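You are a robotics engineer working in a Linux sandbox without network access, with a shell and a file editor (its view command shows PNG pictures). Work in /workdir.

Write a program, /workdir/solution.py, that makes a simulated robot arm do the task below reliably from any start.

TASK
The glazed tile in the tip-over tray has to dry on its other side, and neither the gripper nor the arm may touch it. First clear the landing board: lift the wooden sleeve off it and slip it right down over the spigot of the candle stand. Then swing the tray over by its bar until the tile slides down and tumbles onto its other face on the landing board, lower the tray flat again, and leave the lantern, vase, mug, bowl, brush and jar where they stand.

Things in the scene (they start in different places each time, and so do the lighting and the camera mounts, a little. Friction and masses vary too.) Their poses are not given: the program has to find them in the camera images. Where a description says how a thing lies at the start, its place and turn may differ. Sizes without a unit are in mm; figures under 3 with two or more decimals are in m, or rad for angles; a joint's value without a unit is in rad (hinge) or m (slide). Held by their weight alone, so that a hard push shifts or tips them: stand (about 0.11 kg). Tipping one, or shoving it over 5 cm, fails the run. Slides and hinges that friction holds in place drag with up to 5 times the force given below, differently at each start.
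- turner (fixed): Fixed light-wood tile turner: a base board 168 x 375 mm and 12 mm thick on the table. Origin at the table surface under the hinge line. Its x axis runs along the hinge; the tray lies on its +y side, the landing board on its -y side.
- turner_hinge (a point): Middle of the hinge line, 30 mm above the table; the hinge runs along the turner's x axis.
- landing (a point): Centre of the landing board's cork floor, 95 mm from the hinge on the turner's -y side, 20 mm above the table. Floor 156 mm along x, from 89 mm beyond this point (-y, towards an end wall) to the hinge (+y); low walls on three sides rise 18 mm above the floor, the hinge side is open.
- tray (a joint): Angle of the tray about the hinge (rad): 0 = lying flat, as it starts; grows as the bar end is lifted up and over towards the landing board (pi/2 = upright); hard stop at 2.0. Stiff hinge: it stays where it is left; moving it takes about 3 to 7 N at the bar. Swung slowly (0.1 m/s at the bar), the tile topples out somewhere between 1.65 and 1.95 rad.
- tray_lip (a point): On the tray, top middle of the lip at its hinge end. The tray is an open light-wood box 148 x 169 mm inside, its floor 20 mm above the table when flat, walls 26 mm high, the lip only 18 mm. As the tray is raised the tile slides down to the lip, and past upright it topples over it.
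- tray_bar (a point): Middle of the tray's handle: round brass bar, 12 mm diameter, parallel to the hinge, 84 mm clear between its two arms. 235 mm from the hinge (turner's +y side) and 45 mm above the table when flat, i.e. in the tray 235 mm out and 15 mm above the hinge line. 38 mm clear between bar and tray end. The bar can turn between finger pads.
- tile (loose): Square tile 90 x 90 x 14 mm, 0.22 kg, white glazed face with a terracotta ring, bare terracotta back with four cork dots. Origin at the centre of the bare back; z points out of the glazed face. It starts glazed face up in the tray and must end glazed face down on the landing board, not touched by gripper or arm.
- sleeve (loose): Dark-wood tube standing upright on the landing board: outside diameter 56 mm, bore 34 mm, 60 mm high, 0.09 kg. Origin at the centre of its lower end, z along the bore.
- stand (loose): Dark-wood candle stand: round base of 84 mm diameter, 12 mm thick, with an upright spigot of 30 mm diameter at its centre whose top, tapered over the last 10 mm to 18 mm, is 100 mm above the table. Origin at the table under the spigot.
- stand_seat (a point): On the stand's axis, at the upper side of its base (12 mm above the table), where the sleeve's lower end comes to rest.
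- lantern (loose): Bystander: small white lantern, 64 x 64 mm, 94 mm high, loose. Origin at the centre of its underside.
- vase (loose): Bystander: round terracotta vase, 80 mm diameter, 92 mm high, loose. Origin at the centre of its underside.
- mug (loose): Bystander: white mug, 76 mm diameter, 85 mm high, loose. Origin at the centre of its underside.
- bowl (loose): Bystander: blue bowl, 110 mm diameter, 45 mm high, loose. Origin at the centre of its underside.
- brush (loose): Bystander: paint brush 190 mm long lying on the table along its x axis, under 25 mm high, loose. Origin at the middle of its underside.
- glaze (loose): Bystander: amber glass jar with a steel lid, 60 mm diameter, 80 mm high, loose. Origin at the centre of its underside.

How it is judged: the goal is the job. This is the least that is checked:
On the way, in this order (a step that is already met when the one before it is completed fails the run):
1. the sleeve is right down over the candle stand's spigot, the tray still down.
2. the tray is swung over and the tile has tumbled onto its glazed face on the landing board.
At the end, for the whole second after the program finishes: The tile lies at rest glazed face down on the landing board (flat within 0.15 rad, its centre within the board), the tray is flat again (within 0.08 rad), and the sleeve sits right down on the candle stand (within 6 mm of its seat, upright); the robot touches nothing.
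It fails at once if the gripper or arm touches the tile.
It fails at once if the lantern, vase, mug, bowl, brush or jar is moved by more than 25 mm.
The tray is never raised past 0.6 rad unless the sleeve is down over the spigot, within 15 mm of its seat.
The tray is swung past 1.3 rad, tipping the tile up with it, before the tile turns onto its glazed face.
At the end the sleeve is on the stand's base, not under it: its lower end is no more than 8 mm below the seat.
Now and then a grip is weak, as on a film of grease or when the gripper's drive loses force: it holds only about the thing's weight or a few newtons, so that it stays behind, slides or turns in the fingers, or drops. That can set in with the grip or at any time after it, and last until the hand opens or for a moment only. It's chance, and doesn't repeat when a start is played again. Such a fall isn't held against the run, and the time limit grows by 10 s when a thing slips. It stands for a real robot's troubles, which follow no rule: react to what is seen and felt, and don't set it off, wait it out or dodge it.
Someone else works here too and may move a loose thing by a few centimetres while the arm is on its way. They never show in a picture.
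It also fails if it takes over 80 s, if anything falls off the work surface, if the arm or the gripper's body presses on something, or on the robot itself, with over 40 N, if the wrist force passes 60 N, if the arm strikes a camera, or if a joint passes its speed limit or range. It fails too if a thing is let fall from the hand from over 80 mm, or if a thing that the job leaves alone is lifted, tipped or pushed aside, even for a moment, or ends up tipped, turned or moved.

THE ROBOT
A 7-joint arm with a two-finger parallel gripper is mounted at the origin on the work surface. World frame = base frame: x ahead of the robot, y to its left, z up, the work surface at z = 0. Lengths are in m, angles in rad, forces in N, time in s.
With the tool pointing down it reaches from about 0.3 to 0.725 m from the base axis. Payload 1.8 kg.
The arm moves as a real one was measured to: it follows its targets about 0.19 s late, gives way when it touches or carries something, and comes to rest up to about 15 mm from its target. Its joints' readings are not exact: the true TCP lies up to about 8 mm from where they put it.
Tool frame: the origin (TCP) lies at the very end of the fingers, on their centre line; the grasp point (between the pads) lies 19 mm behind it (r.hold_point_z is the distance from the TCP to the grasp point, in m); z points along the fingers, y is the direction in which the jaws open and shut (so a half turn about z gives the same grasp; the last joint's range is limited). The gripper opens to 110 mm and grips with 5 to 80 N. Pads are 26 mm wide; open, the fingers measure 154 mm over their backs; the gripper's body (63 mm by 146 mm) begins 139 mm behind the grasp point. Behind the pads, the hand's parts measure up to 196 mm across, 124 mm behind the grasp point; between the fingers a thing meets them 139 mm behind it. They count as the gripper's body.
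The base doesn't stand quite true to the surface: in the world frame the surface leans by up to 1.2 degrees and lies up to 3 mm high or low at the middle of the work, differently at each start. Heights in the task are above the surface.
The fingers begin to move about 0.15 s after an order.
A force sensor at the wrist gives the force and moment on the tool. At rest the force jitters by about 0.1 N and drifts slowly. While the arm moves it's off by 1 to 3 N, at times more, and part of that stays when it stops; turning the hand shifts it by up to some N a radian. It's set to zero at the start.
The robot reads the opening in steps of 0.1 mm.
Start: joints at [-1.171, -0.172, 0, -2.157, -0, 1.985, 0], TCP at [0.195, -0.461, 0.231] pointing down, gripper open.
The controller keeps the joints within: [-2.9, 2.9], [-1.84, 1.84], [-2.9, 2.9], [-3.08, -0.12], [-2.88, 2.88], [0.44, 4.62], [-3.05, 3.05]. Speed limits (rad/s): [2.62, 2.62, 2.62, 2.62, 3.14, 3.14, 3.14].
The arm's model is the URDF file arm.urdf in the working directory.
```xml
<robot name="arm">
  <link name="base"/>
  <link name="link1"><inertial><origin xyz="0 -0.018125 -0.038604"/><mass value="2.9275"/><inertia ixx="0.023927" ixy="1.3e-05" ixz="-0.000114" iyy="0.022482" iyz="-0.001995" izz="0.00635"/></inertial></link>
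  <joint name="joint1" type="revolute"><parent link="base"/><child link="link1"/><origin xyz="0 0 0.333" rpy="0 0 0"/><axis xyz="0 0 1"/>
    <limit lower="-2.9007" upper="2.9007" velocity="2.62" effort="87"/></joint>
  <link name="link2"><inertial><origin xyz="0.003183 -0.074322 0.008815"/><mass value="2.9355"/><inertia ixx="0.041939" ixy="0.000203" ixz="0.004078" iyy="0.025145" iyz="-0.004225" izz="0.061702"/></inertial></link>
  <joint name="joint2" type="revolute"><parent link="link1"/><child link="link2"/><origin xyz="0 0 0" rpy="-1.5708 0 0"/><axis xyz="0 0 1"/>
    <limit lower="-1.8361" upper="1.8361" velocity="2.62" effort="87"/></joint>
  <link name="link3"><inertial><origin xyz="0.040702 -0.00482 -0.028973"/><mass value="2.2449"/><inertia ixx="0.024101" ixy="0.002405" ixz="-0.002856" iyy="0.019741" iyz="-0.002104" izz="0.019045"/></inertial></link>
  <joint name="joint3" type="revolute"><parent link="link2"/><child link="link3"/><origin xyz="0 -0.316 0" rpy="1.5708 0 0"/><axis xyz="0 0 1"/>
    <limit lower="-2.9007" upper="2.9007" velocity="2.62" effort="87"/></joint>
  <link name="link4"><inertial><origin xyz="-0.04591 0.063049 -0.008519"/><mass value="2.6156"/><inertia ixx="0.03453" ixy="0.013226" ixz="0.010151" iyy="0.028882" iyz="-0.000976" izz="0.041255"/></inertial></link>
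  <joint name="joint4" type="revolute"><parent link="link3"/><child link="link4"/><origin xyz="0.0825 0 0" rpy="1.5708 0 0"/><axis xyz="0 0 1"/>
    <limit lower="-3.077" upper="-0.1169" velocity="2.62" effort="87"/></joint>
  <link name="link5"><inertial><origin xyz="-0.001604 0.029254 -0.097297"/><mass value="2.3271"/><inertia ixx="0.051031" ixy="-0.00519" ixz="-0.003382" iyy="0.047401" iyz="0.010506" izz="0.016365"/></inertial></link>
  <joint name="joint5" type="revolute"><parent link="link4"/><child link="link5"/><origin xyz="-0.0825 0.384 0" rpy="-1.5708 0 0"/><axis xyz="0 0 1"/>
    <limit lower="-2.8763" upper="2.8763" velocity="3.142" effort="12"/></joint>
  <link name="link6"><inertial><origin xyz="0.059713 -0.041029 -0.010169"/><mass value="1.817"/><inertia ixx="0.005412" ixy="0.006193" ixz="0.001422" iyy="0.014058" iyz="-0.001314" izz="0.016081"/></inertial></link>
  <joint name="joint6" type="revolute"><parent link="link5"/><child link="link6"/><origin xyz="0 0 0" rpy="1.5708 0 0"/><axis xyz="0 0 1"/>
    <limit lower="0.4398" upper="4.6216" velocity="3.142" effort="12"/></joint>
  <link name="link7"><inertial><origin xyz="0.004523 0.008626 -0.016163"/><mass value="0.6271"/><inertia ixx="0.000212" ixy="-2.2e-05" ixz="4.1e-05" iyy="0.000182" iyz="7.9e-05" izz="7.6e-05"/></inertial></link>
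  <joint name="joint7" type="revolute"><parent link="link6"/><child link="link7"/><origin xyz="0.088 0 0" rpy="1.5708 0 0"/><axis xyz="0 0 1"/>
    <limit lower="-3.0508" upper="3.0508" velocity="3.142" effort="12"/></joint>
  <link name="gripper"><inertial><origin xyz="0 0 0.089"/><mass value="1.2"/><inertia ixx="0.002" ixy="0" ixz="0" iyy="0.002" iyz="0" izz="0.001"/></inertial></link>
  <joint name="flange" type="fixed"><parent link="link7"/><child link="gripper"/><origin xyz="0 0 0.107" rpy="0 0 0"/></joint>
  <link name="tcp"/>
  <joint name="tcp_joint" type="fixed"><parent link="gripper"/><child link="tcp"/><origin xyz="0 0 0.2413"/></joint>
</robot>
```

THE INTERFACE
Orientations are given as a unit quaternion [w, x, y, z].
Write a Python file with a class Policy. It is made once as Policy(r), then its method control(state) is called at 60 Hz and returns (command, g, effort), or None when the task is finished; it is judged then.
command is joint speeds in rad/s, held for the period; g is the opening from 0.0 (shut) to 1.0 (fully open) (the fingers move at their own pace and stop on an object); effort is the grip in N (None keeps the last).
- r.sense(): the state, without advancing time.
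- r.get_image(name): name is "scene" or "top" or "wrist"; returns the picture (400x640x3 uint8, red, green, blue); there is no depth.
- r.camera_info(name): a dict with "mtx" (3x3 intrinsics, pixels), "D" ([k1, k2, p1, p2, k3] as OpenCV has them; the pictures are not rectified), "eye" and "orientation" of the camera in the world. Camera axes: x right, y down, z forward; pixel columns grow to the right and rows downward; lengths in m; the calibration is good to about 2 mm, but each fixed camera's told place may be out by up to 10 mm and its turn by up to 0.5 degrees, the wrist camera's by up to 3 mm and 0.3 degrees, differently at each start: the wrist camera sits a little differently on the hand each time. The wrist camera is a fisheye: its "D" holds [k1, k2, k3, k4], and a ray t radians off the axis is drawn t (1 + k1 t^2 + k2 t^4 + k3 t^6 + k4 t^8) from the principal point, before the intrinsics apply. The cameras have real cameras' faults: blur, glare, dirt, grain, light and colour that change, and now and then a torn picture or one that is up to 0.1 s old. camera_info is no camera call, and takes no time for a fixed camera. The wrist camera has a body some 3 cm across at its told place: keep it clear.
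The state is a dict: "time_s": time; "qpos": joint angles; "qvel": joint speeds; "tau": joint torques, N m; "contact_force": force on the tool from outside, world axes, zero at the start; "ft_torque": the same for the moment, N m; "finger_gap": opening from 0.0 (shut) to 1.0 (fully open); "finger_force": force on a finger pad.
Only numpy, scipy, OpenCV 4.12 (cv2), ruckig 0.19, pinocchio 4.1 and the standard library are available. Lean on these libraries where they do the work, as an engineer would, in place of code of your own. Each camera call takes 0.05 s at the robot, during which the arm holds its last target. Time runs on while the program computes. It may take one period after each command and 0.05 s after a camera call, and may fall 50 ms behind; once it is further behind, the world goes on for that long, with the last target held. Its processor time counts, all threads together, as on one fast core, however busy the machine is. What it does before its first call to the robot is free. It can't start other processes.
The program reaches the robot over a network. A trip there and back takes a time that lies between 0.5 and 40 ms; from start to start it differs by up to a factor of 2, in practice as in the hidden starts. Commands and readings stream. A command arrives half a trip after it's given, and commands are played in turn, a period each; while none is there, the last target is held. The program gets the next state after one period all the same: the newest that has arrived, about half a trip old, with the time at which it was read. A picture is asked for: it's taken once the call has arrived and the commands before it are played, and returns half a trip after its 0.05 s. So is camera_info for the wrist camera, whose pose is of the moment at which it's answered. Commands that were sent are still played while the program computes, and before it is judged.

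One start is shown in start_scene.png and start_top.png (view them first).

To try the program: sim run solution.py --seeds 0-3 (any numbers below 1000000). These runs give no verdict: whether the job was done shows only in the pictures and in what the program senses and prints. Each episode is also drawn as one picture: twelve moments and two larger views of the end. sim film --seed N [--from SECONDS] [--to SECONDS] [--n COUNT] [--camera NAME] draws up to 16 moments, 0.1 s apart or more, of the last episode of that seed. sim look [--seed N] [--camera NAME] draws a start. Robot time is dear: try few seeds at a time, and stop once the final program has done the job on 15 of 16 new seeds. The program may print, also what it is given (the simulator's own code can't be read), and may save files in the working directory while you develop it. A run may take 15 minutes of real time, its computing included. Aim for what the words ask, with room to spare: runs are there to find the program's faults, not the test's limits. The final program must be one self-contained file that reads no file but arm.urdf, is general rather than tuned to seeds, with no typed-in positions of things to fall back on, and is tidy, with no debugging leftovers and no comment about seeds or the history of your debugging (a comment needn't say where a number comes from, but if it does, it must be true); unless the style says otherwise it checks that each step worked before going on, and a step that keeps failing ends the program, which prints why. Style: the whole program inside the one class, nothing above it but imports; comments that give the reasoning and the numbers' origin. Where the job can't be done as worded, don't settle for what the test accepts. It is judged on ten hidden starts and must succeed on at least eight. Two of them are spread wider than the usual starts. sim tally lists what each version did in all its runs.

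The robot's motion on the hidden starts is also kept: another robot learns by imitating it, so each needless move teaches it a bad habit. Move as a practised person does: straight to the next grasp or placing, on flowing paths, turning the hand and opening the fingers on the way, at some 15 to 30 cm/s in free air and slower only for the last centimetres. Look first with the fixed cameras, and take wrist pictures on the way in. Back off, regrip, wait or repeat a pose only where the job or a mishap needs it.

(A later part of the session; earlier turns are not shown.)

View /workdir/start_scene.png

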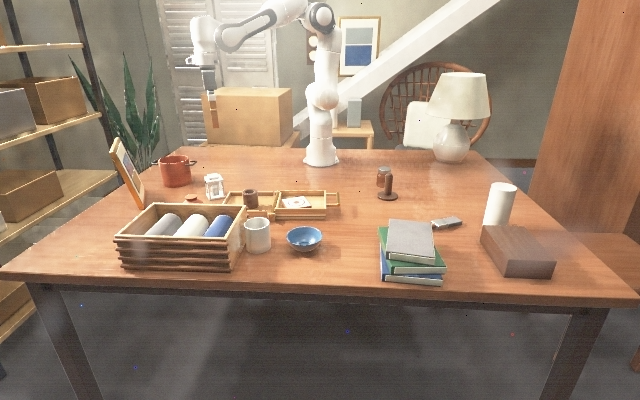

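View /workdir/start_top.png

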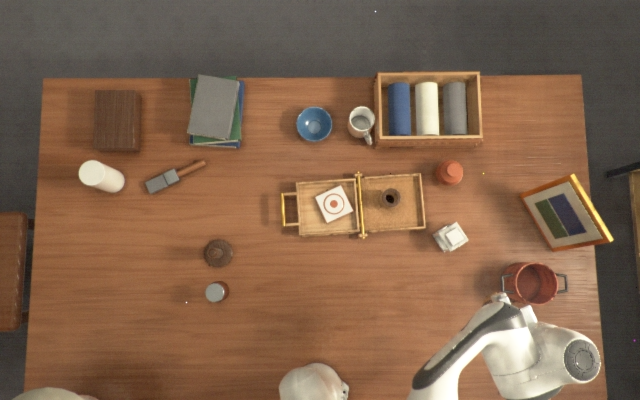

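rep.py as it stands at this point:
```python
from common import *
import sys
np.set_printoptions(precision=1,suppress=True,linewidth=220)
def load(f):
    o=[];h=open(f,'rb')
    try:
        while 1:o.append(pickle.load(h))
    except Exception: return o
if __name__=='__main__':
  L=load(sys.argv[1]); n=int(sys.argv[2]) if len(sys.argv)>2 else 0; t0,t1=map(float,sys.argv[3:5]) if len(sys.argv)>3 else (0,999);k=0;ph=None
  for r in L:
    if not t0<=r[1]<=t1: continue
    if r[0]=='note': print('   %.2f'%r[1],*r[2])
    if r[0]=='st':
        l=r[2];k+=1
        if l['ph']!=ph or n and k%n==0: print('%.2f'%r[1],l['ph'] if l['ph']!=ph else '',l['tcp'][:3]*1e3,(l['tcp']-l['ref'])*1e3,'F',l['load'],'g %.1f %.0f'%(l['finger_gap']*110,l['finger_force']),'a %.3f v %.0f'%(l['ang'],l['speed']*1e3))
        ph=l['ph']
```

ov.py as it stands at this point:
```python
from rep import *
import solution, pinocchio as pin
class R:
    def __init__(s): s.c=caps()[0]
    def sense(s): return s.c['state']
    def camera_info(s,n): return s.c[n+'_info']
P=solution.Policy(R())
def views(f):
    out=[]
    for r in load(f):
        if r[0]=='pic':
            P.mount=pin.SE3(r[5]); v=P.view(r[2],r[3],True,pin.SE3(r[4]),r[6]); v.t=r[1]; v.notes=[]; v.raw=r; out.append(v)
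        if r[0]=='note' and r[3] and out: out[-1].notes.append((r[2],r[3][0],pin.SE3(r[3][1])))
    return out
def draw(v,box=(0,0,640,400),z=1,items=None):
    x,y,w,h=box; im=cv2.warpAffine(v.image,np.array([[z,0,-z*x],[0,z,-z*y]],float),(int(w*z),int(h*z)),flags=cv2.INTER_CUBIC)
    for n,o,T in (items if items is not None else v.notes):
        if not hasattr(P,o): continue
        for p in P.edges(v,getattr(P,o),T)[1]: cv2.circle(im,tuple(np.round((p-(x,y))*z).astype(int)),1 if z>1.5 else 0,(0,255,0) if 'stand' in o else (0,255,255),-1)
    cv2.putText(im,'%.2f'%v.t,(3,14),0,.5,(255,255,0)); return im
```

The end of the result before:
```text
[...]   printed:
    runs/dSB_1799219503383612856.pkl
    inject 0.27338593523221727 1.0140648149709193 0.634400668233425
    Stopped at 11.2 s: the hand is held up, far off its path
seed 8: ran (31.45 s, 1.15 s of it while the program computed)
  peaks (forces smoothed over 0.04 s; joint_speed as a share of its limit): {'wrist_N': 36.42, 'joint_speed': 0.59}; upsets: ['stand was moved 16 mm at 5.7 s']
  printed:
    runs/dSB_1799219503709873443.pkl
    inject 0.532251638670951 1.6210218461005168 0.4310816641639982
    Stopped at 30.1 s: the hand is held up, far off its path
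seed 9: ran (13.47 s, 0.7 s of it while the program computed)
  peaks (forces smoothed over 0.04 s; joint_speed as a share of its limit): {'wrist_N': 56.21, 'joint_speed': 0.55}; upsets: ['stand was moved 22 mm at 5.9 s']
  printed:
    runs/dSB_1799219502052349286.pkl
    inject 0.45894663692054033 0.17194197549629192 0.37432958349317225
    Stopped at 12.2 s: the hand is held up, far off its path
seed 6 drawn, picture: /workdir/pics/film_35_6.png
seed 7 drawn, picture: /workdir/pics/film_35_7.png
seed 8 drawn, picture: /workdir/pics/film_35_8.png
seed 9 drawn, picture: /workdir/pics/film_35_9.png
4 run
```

```bash
cd /workdir; for f in runs/dSB_*; do echo $f; python rep.py $f 30 5 31 | grep -v -e ' held ' -e ' stand ' -e ' turner ' | cut -c1-190; done; python -c "
from ov import *
V=[views(f) for f in sorted(glob.glob('runs/dSB_*'))]
save('a.png',grid([draw(v,(60,20,520,280),1.7,[n for n in v.notes if n[0][0]=='find']) for W in V for v in W if any(n[0][0]=='find' for n in v.notes)][:12],2))"
```

View /workdir/a.png

View /workdir/pics/film_35_6.png

```text
runs/dSB_1799219502052349286.pkl
5.01 seat_sleeve/carry_sleeve [ 494.9 -127.8  155.6] [-0.1 22.3  0.9 -1.3 -0.5  2.2] F [ 0.1  1.2 -1.1] g 53.5 30 a 0.000 v 235
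   5.51 INJECT drop
5.54  [ 487.9 -254.3  154.7] [ 0.9 16.2 -0.1 -1.9 -0.7  2.2] F [ 0.1  0.5 -0.4] g 53.5 30 a 0.000 v 198
5.97 seat_sleeve/recover_sleeve/release [ 480.7 -349.4  159.3] [ 1.9 16.   1.2  0.6 -3.4 -2.1] F [0.6 0.7 0.1] g 33.8 0 a 0.000 v 220
6.09  [ 477.8 -376.3  161. ] [ 0.7 16.7  2.9  1.2 -3.6 -3.3] F [1.2 0.5 0.3] g 3.6 0 a 0.000 v 241
6.38 seat_sleeve/recover_sleeve/wait [ 475.7 -431.6  159.7] [-1.8  1.1  1.6 -0.7 -2.7 -1.7] F [ 0.1 -0.8  0.1] g 78.1 0 a 0.000 v 114
6.59  [ 477.1 -440.4  157.9] [-0.8 -9.7 -0.2  1.  -1.  -1.1] F [ 0.2 -0.3  0.1] g 84.0 0 a 0.000 v 25
   6.78 seat 0.116 0.234 [-5.5, -6.5, 43.7, 0.1, 0.1, -0.0]
   6.78 find [1.21, 1.17, 0.89, 0.64, 0.6, 0.54, 0.54, 0.54] [830.7, -490.6, 31.3, 69.8, 69.4, -69.2]
6.78 seat_sleeve/pick_lying/pick_sleeve/approach [ 478.8 -424.9  157.4] [  0.5 -16.5  -0.7   3.3   5.2   1.4] F [ 0.2 -1.1 -0. ] g 84.0 0 a 0.000 v 146
7.34  [ 482.4 -375.4  154.3] [-13.8  -9.3   3.9  36.9  27.2   2.8] F [ 0.1  0.1 -0.1] g 84.0 0 a 0.000 v 139
7.84  [ 584.5 -379.8  143.2] [-18.4  11.1   5.8  38.3  25.9   6.3] F [ 0.1  0.1 -0.2] g 84.0 0 a 0.000 v 259
   8.28 sleeve 0.225 0.43 [180.7, -560.9, 27.2, 75.9, 58.9, -82.7]
8.39  [ 708.7 -435.   125.9] [-6.8  3.5  1.5 15.   7.9  4. ] F [ 0.  -0.1 -0.1] g 84.0 0 a 0.000 v 220
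   8.62 sleeve 0.223 0.43 [252.2, -586.2, 28.6, 75.8, 66.3, -74.1]
8.94  [ 767.6 -466.4   83.6] [-48.9  18.7 -23.   68.6  36.9   0.6] F [-3.3  1.8  0.1] g 84.1 8 a 0.000 v 56
   8.99 sleeve 0.202 0.344 [178.5, -571.3, 29.4, 75.2, 64.5, -76.0]
   9.37 sleeve 0.192 0.385 [256.0, -562.5, 28.1, 76.3, 64.6, -76.1]
9.55  [ 768.5 -472.7   88.2] [-62.2  24.8 -18.4 -19.9 -13.5  61.8] F [-0.   0.  -0.2] g 84.3 10 a 0.000 v 1
   9.73 sleeve 0.188 0.435 [258.5, -561.9, 28.2, 75.5, 65.3, -75.1]
   10.10 sleeve 0.193 0.291 [193.6, -573.8, 27.7, 72.3, 66.6, -72.9]
10.10  [ 768.8 -472.7   88.6] [-61.9  24.8 -17.9 -19.8 -12.4  64.9] F [ 0.  -0.  -0.1] g 84.3 11 a 0.000 v 0
   10.47 sleeve 0.212 0.269 [259.5, -563.2, 28.2, 76.1, 64.7, -75.9]
10.70  [ 769.  -476.3   95.6] [-61.7  21.2 -10.9 -12.8 -19.   64.3] F [-0.   0.1 -0.1] g 84.3 12 a 0.000 v 15
   10.82 sleeve 0.209 0.316 [208.2, -575.5, 27.3, 71.8, 67.1, -72.2]
   10.88 seat 0.013 0.217 [-1.0, 7.1, 42.4, 0.1, 0.0, 0.0]
   10.88 find [0.9, 0.64, 0.52, 0.51, 0.42, 0.42, 0.39, 0.33] [527.4, -686.7, 32.9, 22.7, 96.6, -18.8]
11.57  [ 768.7 -480.4   99.5] [-36.9  39.4  -8.6 -60.6 -14.1  30.2] F [-0.2  1.1  0.5] g 84.3 13 a 0.000 v 30
12.07  [ 767.7 -500.6  100.8] [ 65.4  81.2  -7.3 -62.6 121.  -25.8] F [ 1.3  0.1 -0.4] g 84.0 25 a 0.000 v 20
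runs/dSB_1799219503383612856.pkl
5.00 seat_sleeve/carry_sleeve [527.3  17.2 144.9] [ 3.6  3.3  0.2  0.1 -6.4 -0.3] F [0.3 0.4 1. ] g 53.9 30 a 0.000 v 109
5.48  [509.6 -55.3 152.2] [ 1.2 20.1 -0.5 -2.5  3.9 -0.9] F [ 0.3  0.5 -1.3] g 53.9 30 a 0.000 v 265
   5.70 INJECT drop
6.03  [ 496.  -178.8  154.6] [ 3.3 20.3  1.9 -0.2 -7.3  2.2] F [-0.   0.4  0.2] g 64.1 0 a 0.000 v 242
6.13 seat_sleeve/recover_sleeve/release [ 492.9 -203.8  155.2] [ 3.4 20.   2.5 -0.7 -7.3  1.7] F [-0.  -0.   0.2] g 33.8 0 a 0.000 v 259
6.53 seat_sleeve/recover_sleeve/wait [ 485.7 -290.5  154. ] [-1.8  1.1  1.3 -0.9 -3.1 -3.1] F [-0.2 -1.   0.5] g 78.1 0 a 0.000 v 113
   6.93 seat 0.166 0.284 [-2.9, 13.4, 44.4, 0.0, -0.2, 0.0]
   6.93 find [1.09, 1.06, 1.05, 0.98, 0.87, 0.76, 0.66, 0.61] [536.3, -586.8, 34.2, 123.3, 7.0, -125.5]
6.93 seat_sleeve/pick_lying/pick_sleeve/approach [ 489.  -284.2  152.4] [  0.4 -16.6  -0.3   4.2   4.   -0. ] F [-0.  -1.6  0.2] g 84.0 0 a 0.000 v 149
7.22  [ 488.5 -245.6  153.6] [-1.2  6.1  1.6  3.9  7.4  3. ] F [0. 0. 0.] g 84.0 0 a 0.000 v 49
7.72  [ 500.2 -219.8  143.4] [ -1.4   9.3   0.9 -12.2  24.   -1.4] F [ 0.  -0.1 -0. ] g 84.0 0 a 0.000 v 47
8.22  [ 508.9 -314.5  136.2] [ -4.7  19.5   3.2 -16.9  20.8  -4.4] F [ 0.3 -0.   0.2] g 84.0 0 a 0.000 v 260
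   8.65 sleeve 0.221 0.414 [91.9, -673.5, 37.6, 110.6, 27.2, -113.4]
8.77  [ 523.  -453.5  119.3] [-2.6  4.6  3.7 -5.3  6.8 -9.4] F [-0.1 -0.5  0. ] g 84.0 0 a 0.000 v 241
   9.00 sleeve 0.306 0.733 [110.2, -719.7, 36.6, 108.8, 30.0, -111.5]
9.32  [ 533.5 -562.5  109.9] [  2.7   7.5   0.8 -38.5   0.5  -6.3] F [ 0.  -0.1  0.2] g 84.0 0 a 0.000 v 140
   9.37 sleeve 0.223 0.417 [94.6, -715.0, 36.9, 109.2, 29.0, -112.3]
   9.73 sleeve 0.27 0.679 [104.8, -734.0, 36.5, 104.9, 35.3, -107.6]
9.92  [ 525.7 -611.3  113.3] [  1.6  -1.8   5.3  16.8 -13.1  -3.8] F [-0.9  1.9  0. ] g 84.0 2 a 0.000 v 20
   10.10 sleeve 0.275 0.667 [102.7, -737.7, 36.5, 105.0, 36.2, -106.6]
   10.30 seat 0.034 0.2 [-5.7, 2.0, 40.8, 0.0, 0.1, -0.0]
   10.30 find [1.06, 0.77, 0.74, 0.73, 0.71, 0.68, 0.64, 0.59] [515.6, -366.6, 27.5, 14.9, 88.6, -14.0]
10.68  [ 515.6 -598.1   69.3] [ -5.7   5.4 -21.8  57.9 -20.1  33.8] F [ 0.6 -1.4 -1.9] g 83.9 5 a 0.000 v 14
   11.18 sleeve 0.25 0.522 [61.3, -476.1, 27.9, 7.8, 90.3, -7.7]
11.18  [ 545.9 -604.6  167. ] [  24.3  -91.9   64.2  171.   -36.7 -147.9] F [-0.1  0.   0.5] g 84.0 0 a 0.000 v 311
runs/dSB_1799219503460032104.pkl
5.00 seat_sleeve/carry_sleeve [605.4  -8.1 110.5] [  1.7  -0.2 -15.9  -0.8  -1.8  -1.5] F [ 0.8  0.1 -0.9] g 53.8 31 a 0.000 v 222
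5.53  [579.1  24.  152.4] [  8.  -19.8   0.2   1.5   6.1  -2.7] F [ 0.8 -1.3  0.1] g 53.8 31 a 0.000 v 225
6.08  [526.6 142.7 152.1] [  3.7 -14.3   0.2   2.5   1.1  -3.6] F [-0.2 -0.2  0. ] g 53.8 31 a 0.000 v 180
   6.38 INJECT drop
6.63  [479.7 251.8 151.9] [  4.8 -17.3   0.   -1.3   2.4   0.1] F [ 0.1 -1.2 -0.5] g 64.1 0 a 0.000 v 216
6.82 seat_sleeve/recover_sleeve/release [464.2 291.4 153.8] [ 1.8 -7.3  1.7 -0.2 -2.3  5.2] F [0.4 0.7 0.9] g 33.8 0 a 0.000 v 218
7.18  [451.6 358.1 153.8] [-3.3 -6.7  1.8  0.2 -1.9  4.5] F [0.1 0.7 0.4] g 72.2 0 a 0.000 v 156
7.22 seat_sleeve/recover_sleeve/wait [452.1 363.  153.8] [-3.1 -4.4  1.8  0.5 -1.5  4.7] F [0.3 0.9 0.1] g 78.1 0 a 0.000 v 137
   7.63 seat 0.16 0.5 [-0.0, 4.0, 42.7, -0.2, -0.1, -0.0]
   7.63 find [1.27, 1.12, 0.86, 0.82, 0.8, 0.74, 0.7, 0.7] [379.3, 227.1, 28.3, 32.9, 85.5, -33.4]
7.63 seat_sleeve/pick_lying/pick_sleeve/approach [459.3 359.9 150.9] [ 0.  15.4 -1.2 -2.9  0.2 -5.2] F [ 0.3  0.8 -0.3] g 84.0 0 a 0.000 v 141
7.96  [460.2 321.  153.2] [  0.6 -15.4   1.3  -6.8  -4.4  -6.1] F [ 0.  -0.3  0.1] g 84.0 0 a 0.000 v 29
   8.01 sleeve 0.461 0.912 [-167.0, 242.7, 25.4, 51.3, 82.6, -48.5]
   8.36 sleeve 0.404 0.735 [-158.7, 249.7, 25.7, 55.9, 83.0, -51.1]
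8.56  [428.2 281.9 132.4] [  5.3   1.4   0.2  19.1 -53.1  -4.3] F [0.2 0.1 0.1] g 84.0 0 a 0.000 v 111
   8.72 sleeve 0.263 0.536 [-160.4, 246.2, 26.4, 52.9, 85.2, -47.0]
   9.09 sleeve 0.255 0.548 [-163.6, 249.6, 25.3, 54.8, 85.1, -48.5]
9.16  [384.9 245.8 109.9] [ 2.9  3.9  3.2 -6.8 -5.2 -1.9] F [-0.  -0.6  0.5] g 84.0 0 a 0.000 v 169
   9.44 sleeve 0.255 0.63 [-161.5, 246.6, 27.8, 51.3, 83.7, -47.1]
9.72  [368.3 233.5  45.5] [-1.8  2.7  9.   5.2  5.3 -2.6] F [-0.7 -0.4 -0.3] g 84.0 0 a 0.000 v 120
9.92 seat_sleeve/pick_lying/pick_sleeve/grip [367.1 229.1  24.4] [ -0.7   0.6   2.8 -11.4   4.4  -0.4] F [-0.6 -0.5 -0.5] g 84.0 0 a 0.000 v 76
10.18 seat_sleeve/stand_on_landing [365.6 229.1  19.3] [-1.5  1.2 -1.4 -1.3  5.7  1.8] F [ 0.  -0.  -0.2] g 53.9 31 a 0.000 v 9
10.22  [365.8 229.2  19.4] [-1.3  1.4 -1.3 -0.4  5.1  2.2] F [ 0.1  0.  -0.5] g 53.9 30 a 0.000 v 8
10.72  [367.1 228.4  57.8] [ -0.    0.6 -23.4   0.9   5.1   0.8] F [ 0.6 -1.1 -3. ] g 53.9 30 a 0.000 v 231
11.27  [369.5 224.4 172.2] [ -4.4   3.8   0.7  12.2 -14.2 -13.6] F [-0.1  0.6  0.3] g 53.9 30 a 0.000 v 79
11.77  [403.3 187.3 173.2] [ -3.    1.4  -2.   -1.   -4.7 -71.3] F [ 1.6 -0.8 -0.4] g 53.9 30 a 0.000 v 76
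12.32  [424.6 164.7 174.4] [-5.7  3.3 -0.   2.6 -2.7 -9.2] F [ 0.5 -0.7 -0.2] g 53.9 30 a 0.000 v 54
12.87  [448.8 143.3 175.9] [-2.2  3.   1.5  8.2 -3.7 72.7] F [-0.6 -0.6 -0.3] g 53.9 30 a 0.000 v 43
13.42  [470.6 120.3 176.6] [-1.2  1.   2.2  1.7 -3.2 25.6] F [ 0.5 -0.5 -0.6] g 53.9 30 a 0.000 v 69
13.92  [486.  100.5 175.9] [-6.5  2.3  1.5 -4.8 -4.6 53.1] F [ 0.8 -0.3  0. ] g 53.9 30 a 0.000 v 43
14.47  [479.7  80.  163. ] [-33.5   3.  -11.4   0.2 -23.5 115.3] F [-1.5 -0.3 -2.9] g 53.9 30 a 0.000 v 78
15.03  [446.7  51.3 163.1] [ -87.2   -4.7  -11.3  178.8 -103.7  278.1] F [-1.9  0.2 -2.1] g 53.9 30 a 0.000 v 74
15.53  [439.1   9.6 175. ] [-115.5  -25.3    0.6  326.9  -88.   360.1] F [-2.  -1.2 -1.2] g 53.9 30 a 0.000 v 77
16.07  [480.2 -19.8 193.4] [-95.2 -33.6  19.  320.5  14.4 208.3] F [-2.9 -1.8  0. ] g 53.9 30 a 0.000 v 139
16.62  [548.1  -6.1 210.7] [-48.    1.2  36.3 254.1 107.3 199.2] F [-0.5 -3.5  2.8] g 53.9 30 a 0.000 v 129
runs/dSB_1799219503709873443.pkl
5.01 seat_sleeve/carry_sleeve [484.2 -46.9 162.1] [-7.5 13.9  3.5 -0.8 -6.3  1.8] F [-1.3  1.2 -0.2] g 52.9 30 a 0.000 v 115
5.59  [ 530.  -160.1  161.4] [-2.   6.3  0.4 -1.5 -1.5  1.1] F [-0.4 -0.1 -1.2] g 52.9 30 a 0.000 v 237
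   5.59 INJECT drop
6.08 seat_sleeve/recover_sleeve/release [ 566.6 -248.9  165.2] [ 3.9 -7.5  3.6 -2.  -5.6  0.5] F [-0.4 -0.6  0.3] g 14.6 0 a 0.000 v 146
6.21  [ 573.8 -258.6  163. ] [ 1.7 -3.6  1.4 -1.8 -3.3  1.4] F [-0.3 -0.8  0.4] g 0.9 0 a 0.000 v 57
6.47 seat_sleeve/recover_sleeve/wait [ 578.  -257.8  161.8] [ 7.9 -5.8  0.2  3.1  1.4  1.6] F [ 0.5 -0.6  0.3] g 77.8 0 a 0.000 v 58
6.71  [ 566.1 -244.   161.9] [ 4.1 -4.3  0.3  4.6  5.  -0.5] F [0.1 0.3 0.1] g 84.0 0 a 0.000 v 77
   6.88 seat 0.171 0.512 [0.9, -5.6, 40.8, 0.1, 0.2, -0.0]
   6.88 find [1.36, 0.84, 0.78, 0.71, 0.64, 0.62, 0.6, 0.58] [477.8, -171.0, 30.4, 11.2, 89.4, -12.7]
6.88 seat_sleeve/pick_lying/pick_sleeve/approach [ 560.4 -238.4  162.5] [-0.9  0.6  0.9  4.5  3.8 -2. ] F [-0.8  0.4  0.2] g 84.0 0 a 0.000 v 14
   7.24 sleeve 0.458 0.928 [47.0, -221.8, 24.5, 2.2, 90.2, -2.1]
7.44  [ 553.9 -232.4  154.1] [ 8.5 -6.8  5.6  2.  29.4 -2.5] F [0.  0.  0.2] g 84.0 0 a 0.000 v 101
   7.59 sleeve 0.401 0.778 [46.8, -220.9, 22.5, 3.0, 90.3, -3.0]
   7.96 sleeve 0.475 0.963 [46.8, -219.0, 21.2, 2.0, 91.2, -1.9]
8.04  [ 508.4 -197.2  125.4] [-0.7 -2.6  2.9  0.9 15.7 -6.9] F [-0.   0.1 -0.1] g 84.0 0 a 0.000 v 119
   8.32 sleeve 0.43 0.774 [47.7, -217.4, 22.4, 1.7, 90.7, -1.6]
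8.59  [ 492.2 -184.4   91.6] [ -3.3  -4.9  25.2  -5.5  10.8 -20.4] F [-0.5  0.1  0.6] g 84.0 0 a 0.000 v 104
   8.68 sleeve 0.466 0.735 [47.1, -216.6, 23.0, 2.4, 91.0, -2.4]
9.14  [ 488.1 -160.5   21.9] [  2.6   7.    3.9  -7.7 -15.9  23.8] F [ 0.2 -0.1  4.7] g 84.0 5 a 0.000 v 41
9.21 seat_sleeve/pick_lying/pick_sleeve/grip [ 489.2 -161.8   21. ] [0. 0. 0. 0. 0. 0.] F [-2.6  2.2  8.5] g 84.0 6 a 0.000 v 17
9.46 seat_sleeve/recover_sleeve/release [ 489.9 -162.2   23.4] [  0.7  -0.4   2.4 -13.1  -8.5   9.9] F [ 0.2  2.2 -1.1] g 60.2 34 a 0.000 v 18
9.64  [ 489.8 -162.1   23.2] [ 0.6 -0.3  2.2 -4.7 -2.6  6.5] F [ 0.5  2.3 -0.5] g 64.8 3 a 0.000 v 25
   9.69 seat 0.06 0.376 [-2.0, -8.9, 42.2, 0.1, 0.1, 0.0]
   9.69 find [1.03, 0.87, 0.78, 0.71, 0.68, 0.68, 0.56, 0.56] [455.3, -163.1, 35.7, 82.1, 65.9, -75.9]
9.69 seat_sleeve/pick_lying/pick_sleeve/approach [ 489.6 -164.1   23.4] [ 0.4 -2.2  2.4 -6.9 -3.7  6.1] F [ 0.1  1.1 -1.2] g 76.5 2 a 0.000 v 49
   10.04 sleeve 0.221 0.487 [33.4, -218.2, 29.1, 75.6, 74.6, -66.0]
   10.40 sleeve 0.48 0.688 [15.8, -214.9, 29.3, 74.2, 75.2, -64.8]
10.47  [ 487.1 -154.6   43.2] [ -2.1   7.2 -16.6   4.1  14.3   6.2] F [-0.2  0.2 -0.2] g 84.0 0 a 0.000 v 162
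   10.75 sleeve 0.517 0.74 [33.3, -214.3, 29.4, 74.2, 75.0, -65.0]
11.02  [ 486.5 -163.1  109.8] [  3.8  -0.4   0.3 119.    6.5   3.6] F [ 0.3  0.  -0. ] g 84.0 0 a 0.000 v 32
   11.12 sleeve 0.511 0.512 [37.4, -214.0, 28.9, 74.4, 74.5, -65.7]
   11.48 sleeve 0.375 0.488 [32.2, -213.8, 27.6, 73.6, 75.1, -64.6]
11.62  [ 454.1 -177.9  119.8] [-22.9 -13.6  11.1  98.8  68.3  95.6] F [ 0.1  0.3 -0. ] g 84.0 0 a 0.000 v 59
   11.85 sleeve 0.456 0.75 [43.6, -213.4, 26.9, 72.2, 72.0, -67.4]
12.17  [ 447.5 -169.9  112.6] [-25.8  -3.6   5.6  92.6  -2.1  26.5] F [-0.2  0.2  0.1] g 84.0 0 a 0.000 v 82
   12.22 sleeve 0.278 0.484 [45.3, -217.6, 28.2, 68.1, 70.1, -67.7]
   12.57 sleeve 0.281 0.619 [41.5, -169.6, 28.0, 68.8, 68.5, -69.6]
12.77  [ 466.1 -175.    68.4] [ -7.9  -6.3   5.1 -40.4  -4.5 -16. ] F [-0.1  0.2  0.3] g 84.0 0 a 0.000 v 132
   12.92 sleeve 0.456 0.684 [11.2, -145.9, 28.7, 68.5, 66.5, -71.5]
   13.28 sleeve 0.589 1.0 [19.4, -147.0, 29.4, 65.0, 65.4, -71.4]
13.38  [ 470.3 -172.8   42.8] [ -3.7  -4.1 -11.8 -14.4  -5.8  -4.8] F [-0.2 -0.   0.3] g 84.0 0 a 0.000 v 106
   13.62 sleeve 0.602 1.0 [14.3, -151.5, 29.6, 63.7, 64.2, -72.1]
13.93  [ 473.4 -167.6  125.5] [  2.1  -4.   -7.  -10.7   1.4   0.8] F [ 0. -0.  0.] g 84.0 0 a 0.000 v 107
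   13.99 sleeve 0.684 0.812 [30.3, -154.2, 29.5, 66.6, 63.1, -73.9]
   14.36 sleeve 0.441 0.68 [51.5, -152.6, 30.0, 64.4, 62.8, -73.6]
14.53  [ 470.7 -105.5  131.6] [-0.8 -0.8  8.8 -2.1 -4.2  1.6] F [0.9 1.5 0. ] g 84.0 0 a 0.000 v 102
   14.72 sleeve 0.418 0.587 [40.1, -209.3, 30.2, 60.5, 61.0, -74.0]
15.07  [ 482.8 -112.    70.2] [ 0.8  5.8 -0.9 -6.5 -5.4 -3.5] F [ 0.1  0.2 -0.1] g 84.0 0 a 0.000 v 71
   15.09 sleeve 0.298 0.789 [18.3, -193.6, 29.0, 58.4, 58.1, -75.8]
   15.44 sleeve 0.427 0.971 [49.7, -155.5, 29.1, 59.7, 58.5, -75.7]
15.68  [ 470.7 -139.6  104.6] [ 6.2 -1.9 -7.5 -3.7  3.4  2.6] F [ 0.1  0.2 -0.1] g 84.0 0 a 0.000 v 96
   15.79 sleeve 0.622 0.957 [48.0, -156.1, 28.9, 60.7, 60.0, -74.8]
   16.17 sleeve 0.466 0.778 [48.8, -155.2, 29.7, 59.8, 59.9, -74.7]
16.28  [ 482.4 -122.   133.8] [-3.5  0.3  9.3  2.1 -2.7  3.9] F [0.8 0.7 0.4] g 84.0 0 a 0.000 v 118
   16.52 sleeve 0.446 0.793 [50.0, -154.1, 30.7, 58.2, 58.7, -75.2]
16.83  [ 495.7 -119.3   63.1] [-1.7 -2.  10.6 -2.8 -4.2 -4. ] F [0.6 0.2 0.3] g 84.0 0 a 0.000 v 128
17.03 seat_sleeve/pick_lying/pick_sleeve/grip [ 496.1 -115.9   39.3] [-2.1 -0.5  2.7 -5.1 -0.8 -1.5] F [ 0.7  0.4 -0.4] g 84.0 0 a 0.000 v 86
17.33  [ 506.  -116.9   33.4] [ 7.5 -2.2 -2.  -3.  -2.6 21.5] F [10.6 -7.5 -9. ] g 38.8 9 a 0.000 v 190
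17.47 seat_sleeve/recover_sleeve/release [ 523.3 -121.3   33.5] [24.8 -6.6 -1.8 -7.  -4.5 58.5] F [15.1 -5.5 -9.1] g 3.4 23 a 0.000 v 5
17.83  [ 493.5 -114.1   33.5] [ -5.    0.6  -1.8   1.    3.6 -36.1] F [ 1.3 -0.  -1.3] g 72.7 0 a 0.000 v 135
17.85 seat_sleeve/recover_sleeve/wait [ 491.6 -113.5   33.7] [ -7.    1.2  -1.7   1.1   4.4 -38.5] F [ 0.7  0.1 -1. ] g 76.1 0 a 0.000 v 118
   18.25 seat 0.079 0.376 [0.3, -9.4, 41.6, 0.1, 0.0, -0.0]
   18.25 find [0.95, 0.79, 0.65, 0.64, 0.62, 0.61, 0.58, 0.57] [478.7, -440.4, 13.8, 4.0, 89.9, -5.3]
18.25 seat_sleeve/pick_lying/pick_sleeve/approach [ 493.9 -113.5   34.2] [-4.7  1.2 -1.2  0.1  2.1 -7.1] F [ 0.1 -0.3 -0.2] g 84.0 0 a 0.000 v 38
18.61  [ 496.4 -117.2   34.5] [-2.1 -2.5 -1.3 -1.  -4.6 -4.9] F [0. 0. 0.] g 84.0 0 a 0.000 v 1
19.11  [ 496.5 -114.1   74.5] [ -0.8   6.9  -8.3 -24.5   3.    1.5] F [-0.   0.1  0.2] g 84.0 0 a 0.000 v 136
19.61  [ 490.9 -194.4   93.8] [  -3.    21.6    4.8 -125.8  -18.1   -7.2] F [-0.5  0.3 -0. ] g 84.0 0 a 0.000 v 191
   19.96 sleeve 0.123 0.387 [96.6, -447.8, 22.0, -8.8, 89.7, 8.8]
20.16  [ 495.2 -281.9  108.1] [   4.7   48.7   19.1 -161.1   25.3 -123.9] F [-0.2  0.  -0.2] g 84.0 0 a 0.000 v 140
   20.31 sleeve 0.099 0.52 [59.6, -471.2, 22.8, -8.8, 89.4, 8.8]
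   20.66 sleeve 0.179 0.366 [105.6, -428.7, 22.5, -0.1, 89.6, 0.1]
20.76  [ 486.3 -391.7  121.1] [  -0.8   39.5   32.1  -92.6   72.5 -124.2] F [-0.4 -0.5  0.2] g 84.0 0 a 0.000 v 244
   21.02 sleeve 0.242 0.481 [109.7, -536.0, 22.4, -10.7, 87.9, 11.0]
21.31  [ 490.6 -451.3   61.8] [  5.3  -4.3 -27.8 -36.5 -56.9  79.5] F [-0.2  0.8  0.3] g 84.0 0 a 0.000 v 151
   21.38 sleeve 0.163 0.0 [55.1, -538.6, 22.4, -3.9, 88.3, 4.4]
   21.73 sleeve 0.159 0.0 [103.0, -586.7, 22.4, -17.5, 87.1, 17.6]
21.92  [ 483.1 -493.4   89.2] [-1.6 -0.2 -0.3 -4.5  5.5 -3.5] F [-0.1 -0.1 -0.1] g 84.0 0 a 0.000 v 54
   22.08 sleeve 0.212 0.333 [95.3, -576.0, 22.4, -11.6, 87.8, 11.9]
   22.43 sleeve 0.213 0.0 [91.8, -580.2, 22.4, -3.9, 88.3, 4.4]
22.52  [ 486.1 -492.5   87.6] [ 1.5  1.1 -1.9  0.7 -2.7  2.1] F [-0.1  0.  -0. ] g 84.0 0 a 0.000 v 12
   22.78 sleeve 0.214 0.541 [112.6, -559.0, 23.3, -8.0, 88.0, 8.4]
23.07  [ 484.4 -492.9   86.6] [0.2 5.3 3.3 6.1 1.3 3.7] F [-0.1  0.4  0.4] g 84.0 0 a 0.000 v 34
   23.15 sleeve 0.233 0.506 [114.0, -567.2, 23.7, -8.5, 87.7, 8.9]
   23.50 sleeve 0.207 0.429 [117.8, -593.9, 22.5, -5.7, 87.3, 6.3]
23.67  [ 483.1 -504.7   22.3] [-0.6  2.2 -2.2  0.4  3.   4.1] F [0.  0.1 0. ] g 84.0 0 a 0.000 v 78
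   23.85 sleeve 0.225 0.588 [103.1, -618.2, 24.1, -16.9, 87.0, 17.0]
   24.20 sleeve 0.216 0.474 [115.5, -575.1, 25.0, -8.7, 86.1, 9.4]
24.32  [ 484.2 -508.3   64.1] [ 0.6 -1.2 -4.7  5.3 -0.  -3.6] F [-0.2  0.   0.3] g 84.0 0 a 0.000 v 143
   24.56 sleeve 0.231 0.409 [94.4, -580.0, 25.2, -5.1, 86.2, 5.9]
24.88  [ 481.3 -527.3   89.9] [-1.6  0.3 12.2  0.7  4.4 -3. ] F [ 0.1 -1.   1.1] g 84.0 0 a 0.000 v 82
   24.91 sleeve 0.223 0.647 [77.3, -609.4, 25.2, -7.1, 86.0, 7.8]
   25.27 sleeve 0.259 0.65 [52.5, -575.2, 25.6, -6.7, 85.0, 7.6]
25.48  [ 472.1 -533.    22.6] [-0.9  0.9 -3.7 -2.8  0.5  5.7] F [-0.1  0.1 -0.1] g 84.0 0 a 0.000 v 14
   25.62 sleeve 0.31 0.688 [66.3, -602.8, 25.8, -8.4, 84.1, 9.3]
   25.98 sleeve 0.334 0.81 [56.3, -591.7, 26.3, -7.6, 82.6, 8.7]
26.07  [ 472.6 -535.6   79.3] [ 1.9  0.2 -3.1  3.5 -1.7 -3. ] F [-0.   0.   0.1] g 84.0 0 a 0.000 v 136
   26.32 sleeve 0.251 0.578 [36.4, -628.0, 26.1, -10.1, 83.0, 10.8]
26.62  [ 423.5 -537.    86.8] [ 1.6  3.8  4.  -9.5  3.   1. ] F [0. 0. 0.] g 84.0 0 a 0.000 v 102
   26.68 sleeve 0.252 0.0 [26.4, -656.1, 26.1, -17.1, 82.2, 17.1]
   27.04 sleeve 0.211 0.118 [18.7, -658.2, 26.1, -7.9, 83.1, 8.8]
27.23  [ 393.9 -563.3   93.3] [-0.5 -2.4 -1.  -0.8 -0.3 -0.5] F [-0.1 -0.9  0.5] g 84.0 0 a 0.000 v 57
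   27.42 sleeve 0.171 0.262 [94.4, -636.8, 26.2, -10.4, 82.0, 11.2]
   27.70 seat -0.052 0.376 [8.1, -16.0, 44.7, 0.0, 0.0, 0.0]
   27.70 find [0.91, 0.9, 0.7, 0.67, 0.6, 0.55, 0.55, 0.48] [688.4, -726.8, 19.3, 91.2, 61.3, -81.9]
28.03  [ 408.1 -569.    59.7] [  9.1  -4.9 -14.7  22.6 -12.2 -16. ] F [0.1 0.2 0.1] g 84.0 5 a 0.000 v 7
28.53  [ 439.9 -597.7  106. ] [-16.9   3.6  11.4  95.   -6.2  -7.7] F [ 0.4 -0.2 -0.1] g 84.0 0 a 0.000 v 211
29.03  [ 511.9 -634.9   96.8] [-24.3  10.3   2.3 121.9 -52.4  45.7] F [ 0.3  0.  -0. ] g 84.0 0 a 0.000 v 164
   29.18 sleeve 0.127 0.753 [324.8, -731.8, 23.7, 91.4, 61.8, -84.2]
   29.53 sleeve 0.414 0.688 [377.9, -753.7, 24.6, 91.0, 61.8, -84.2]
29.63  [ 550.6 -673.    93.1] [-64.9  16.2  -1.5  58.4 -36.9 255.9] F [-1.   0.9  0.5] g 84.1 15 a 0.000 v 38
   29.90 sleeve 0.249 0.699 [378.3, -749.6, 24.5, 90.0, 62.2, -83.6]
```

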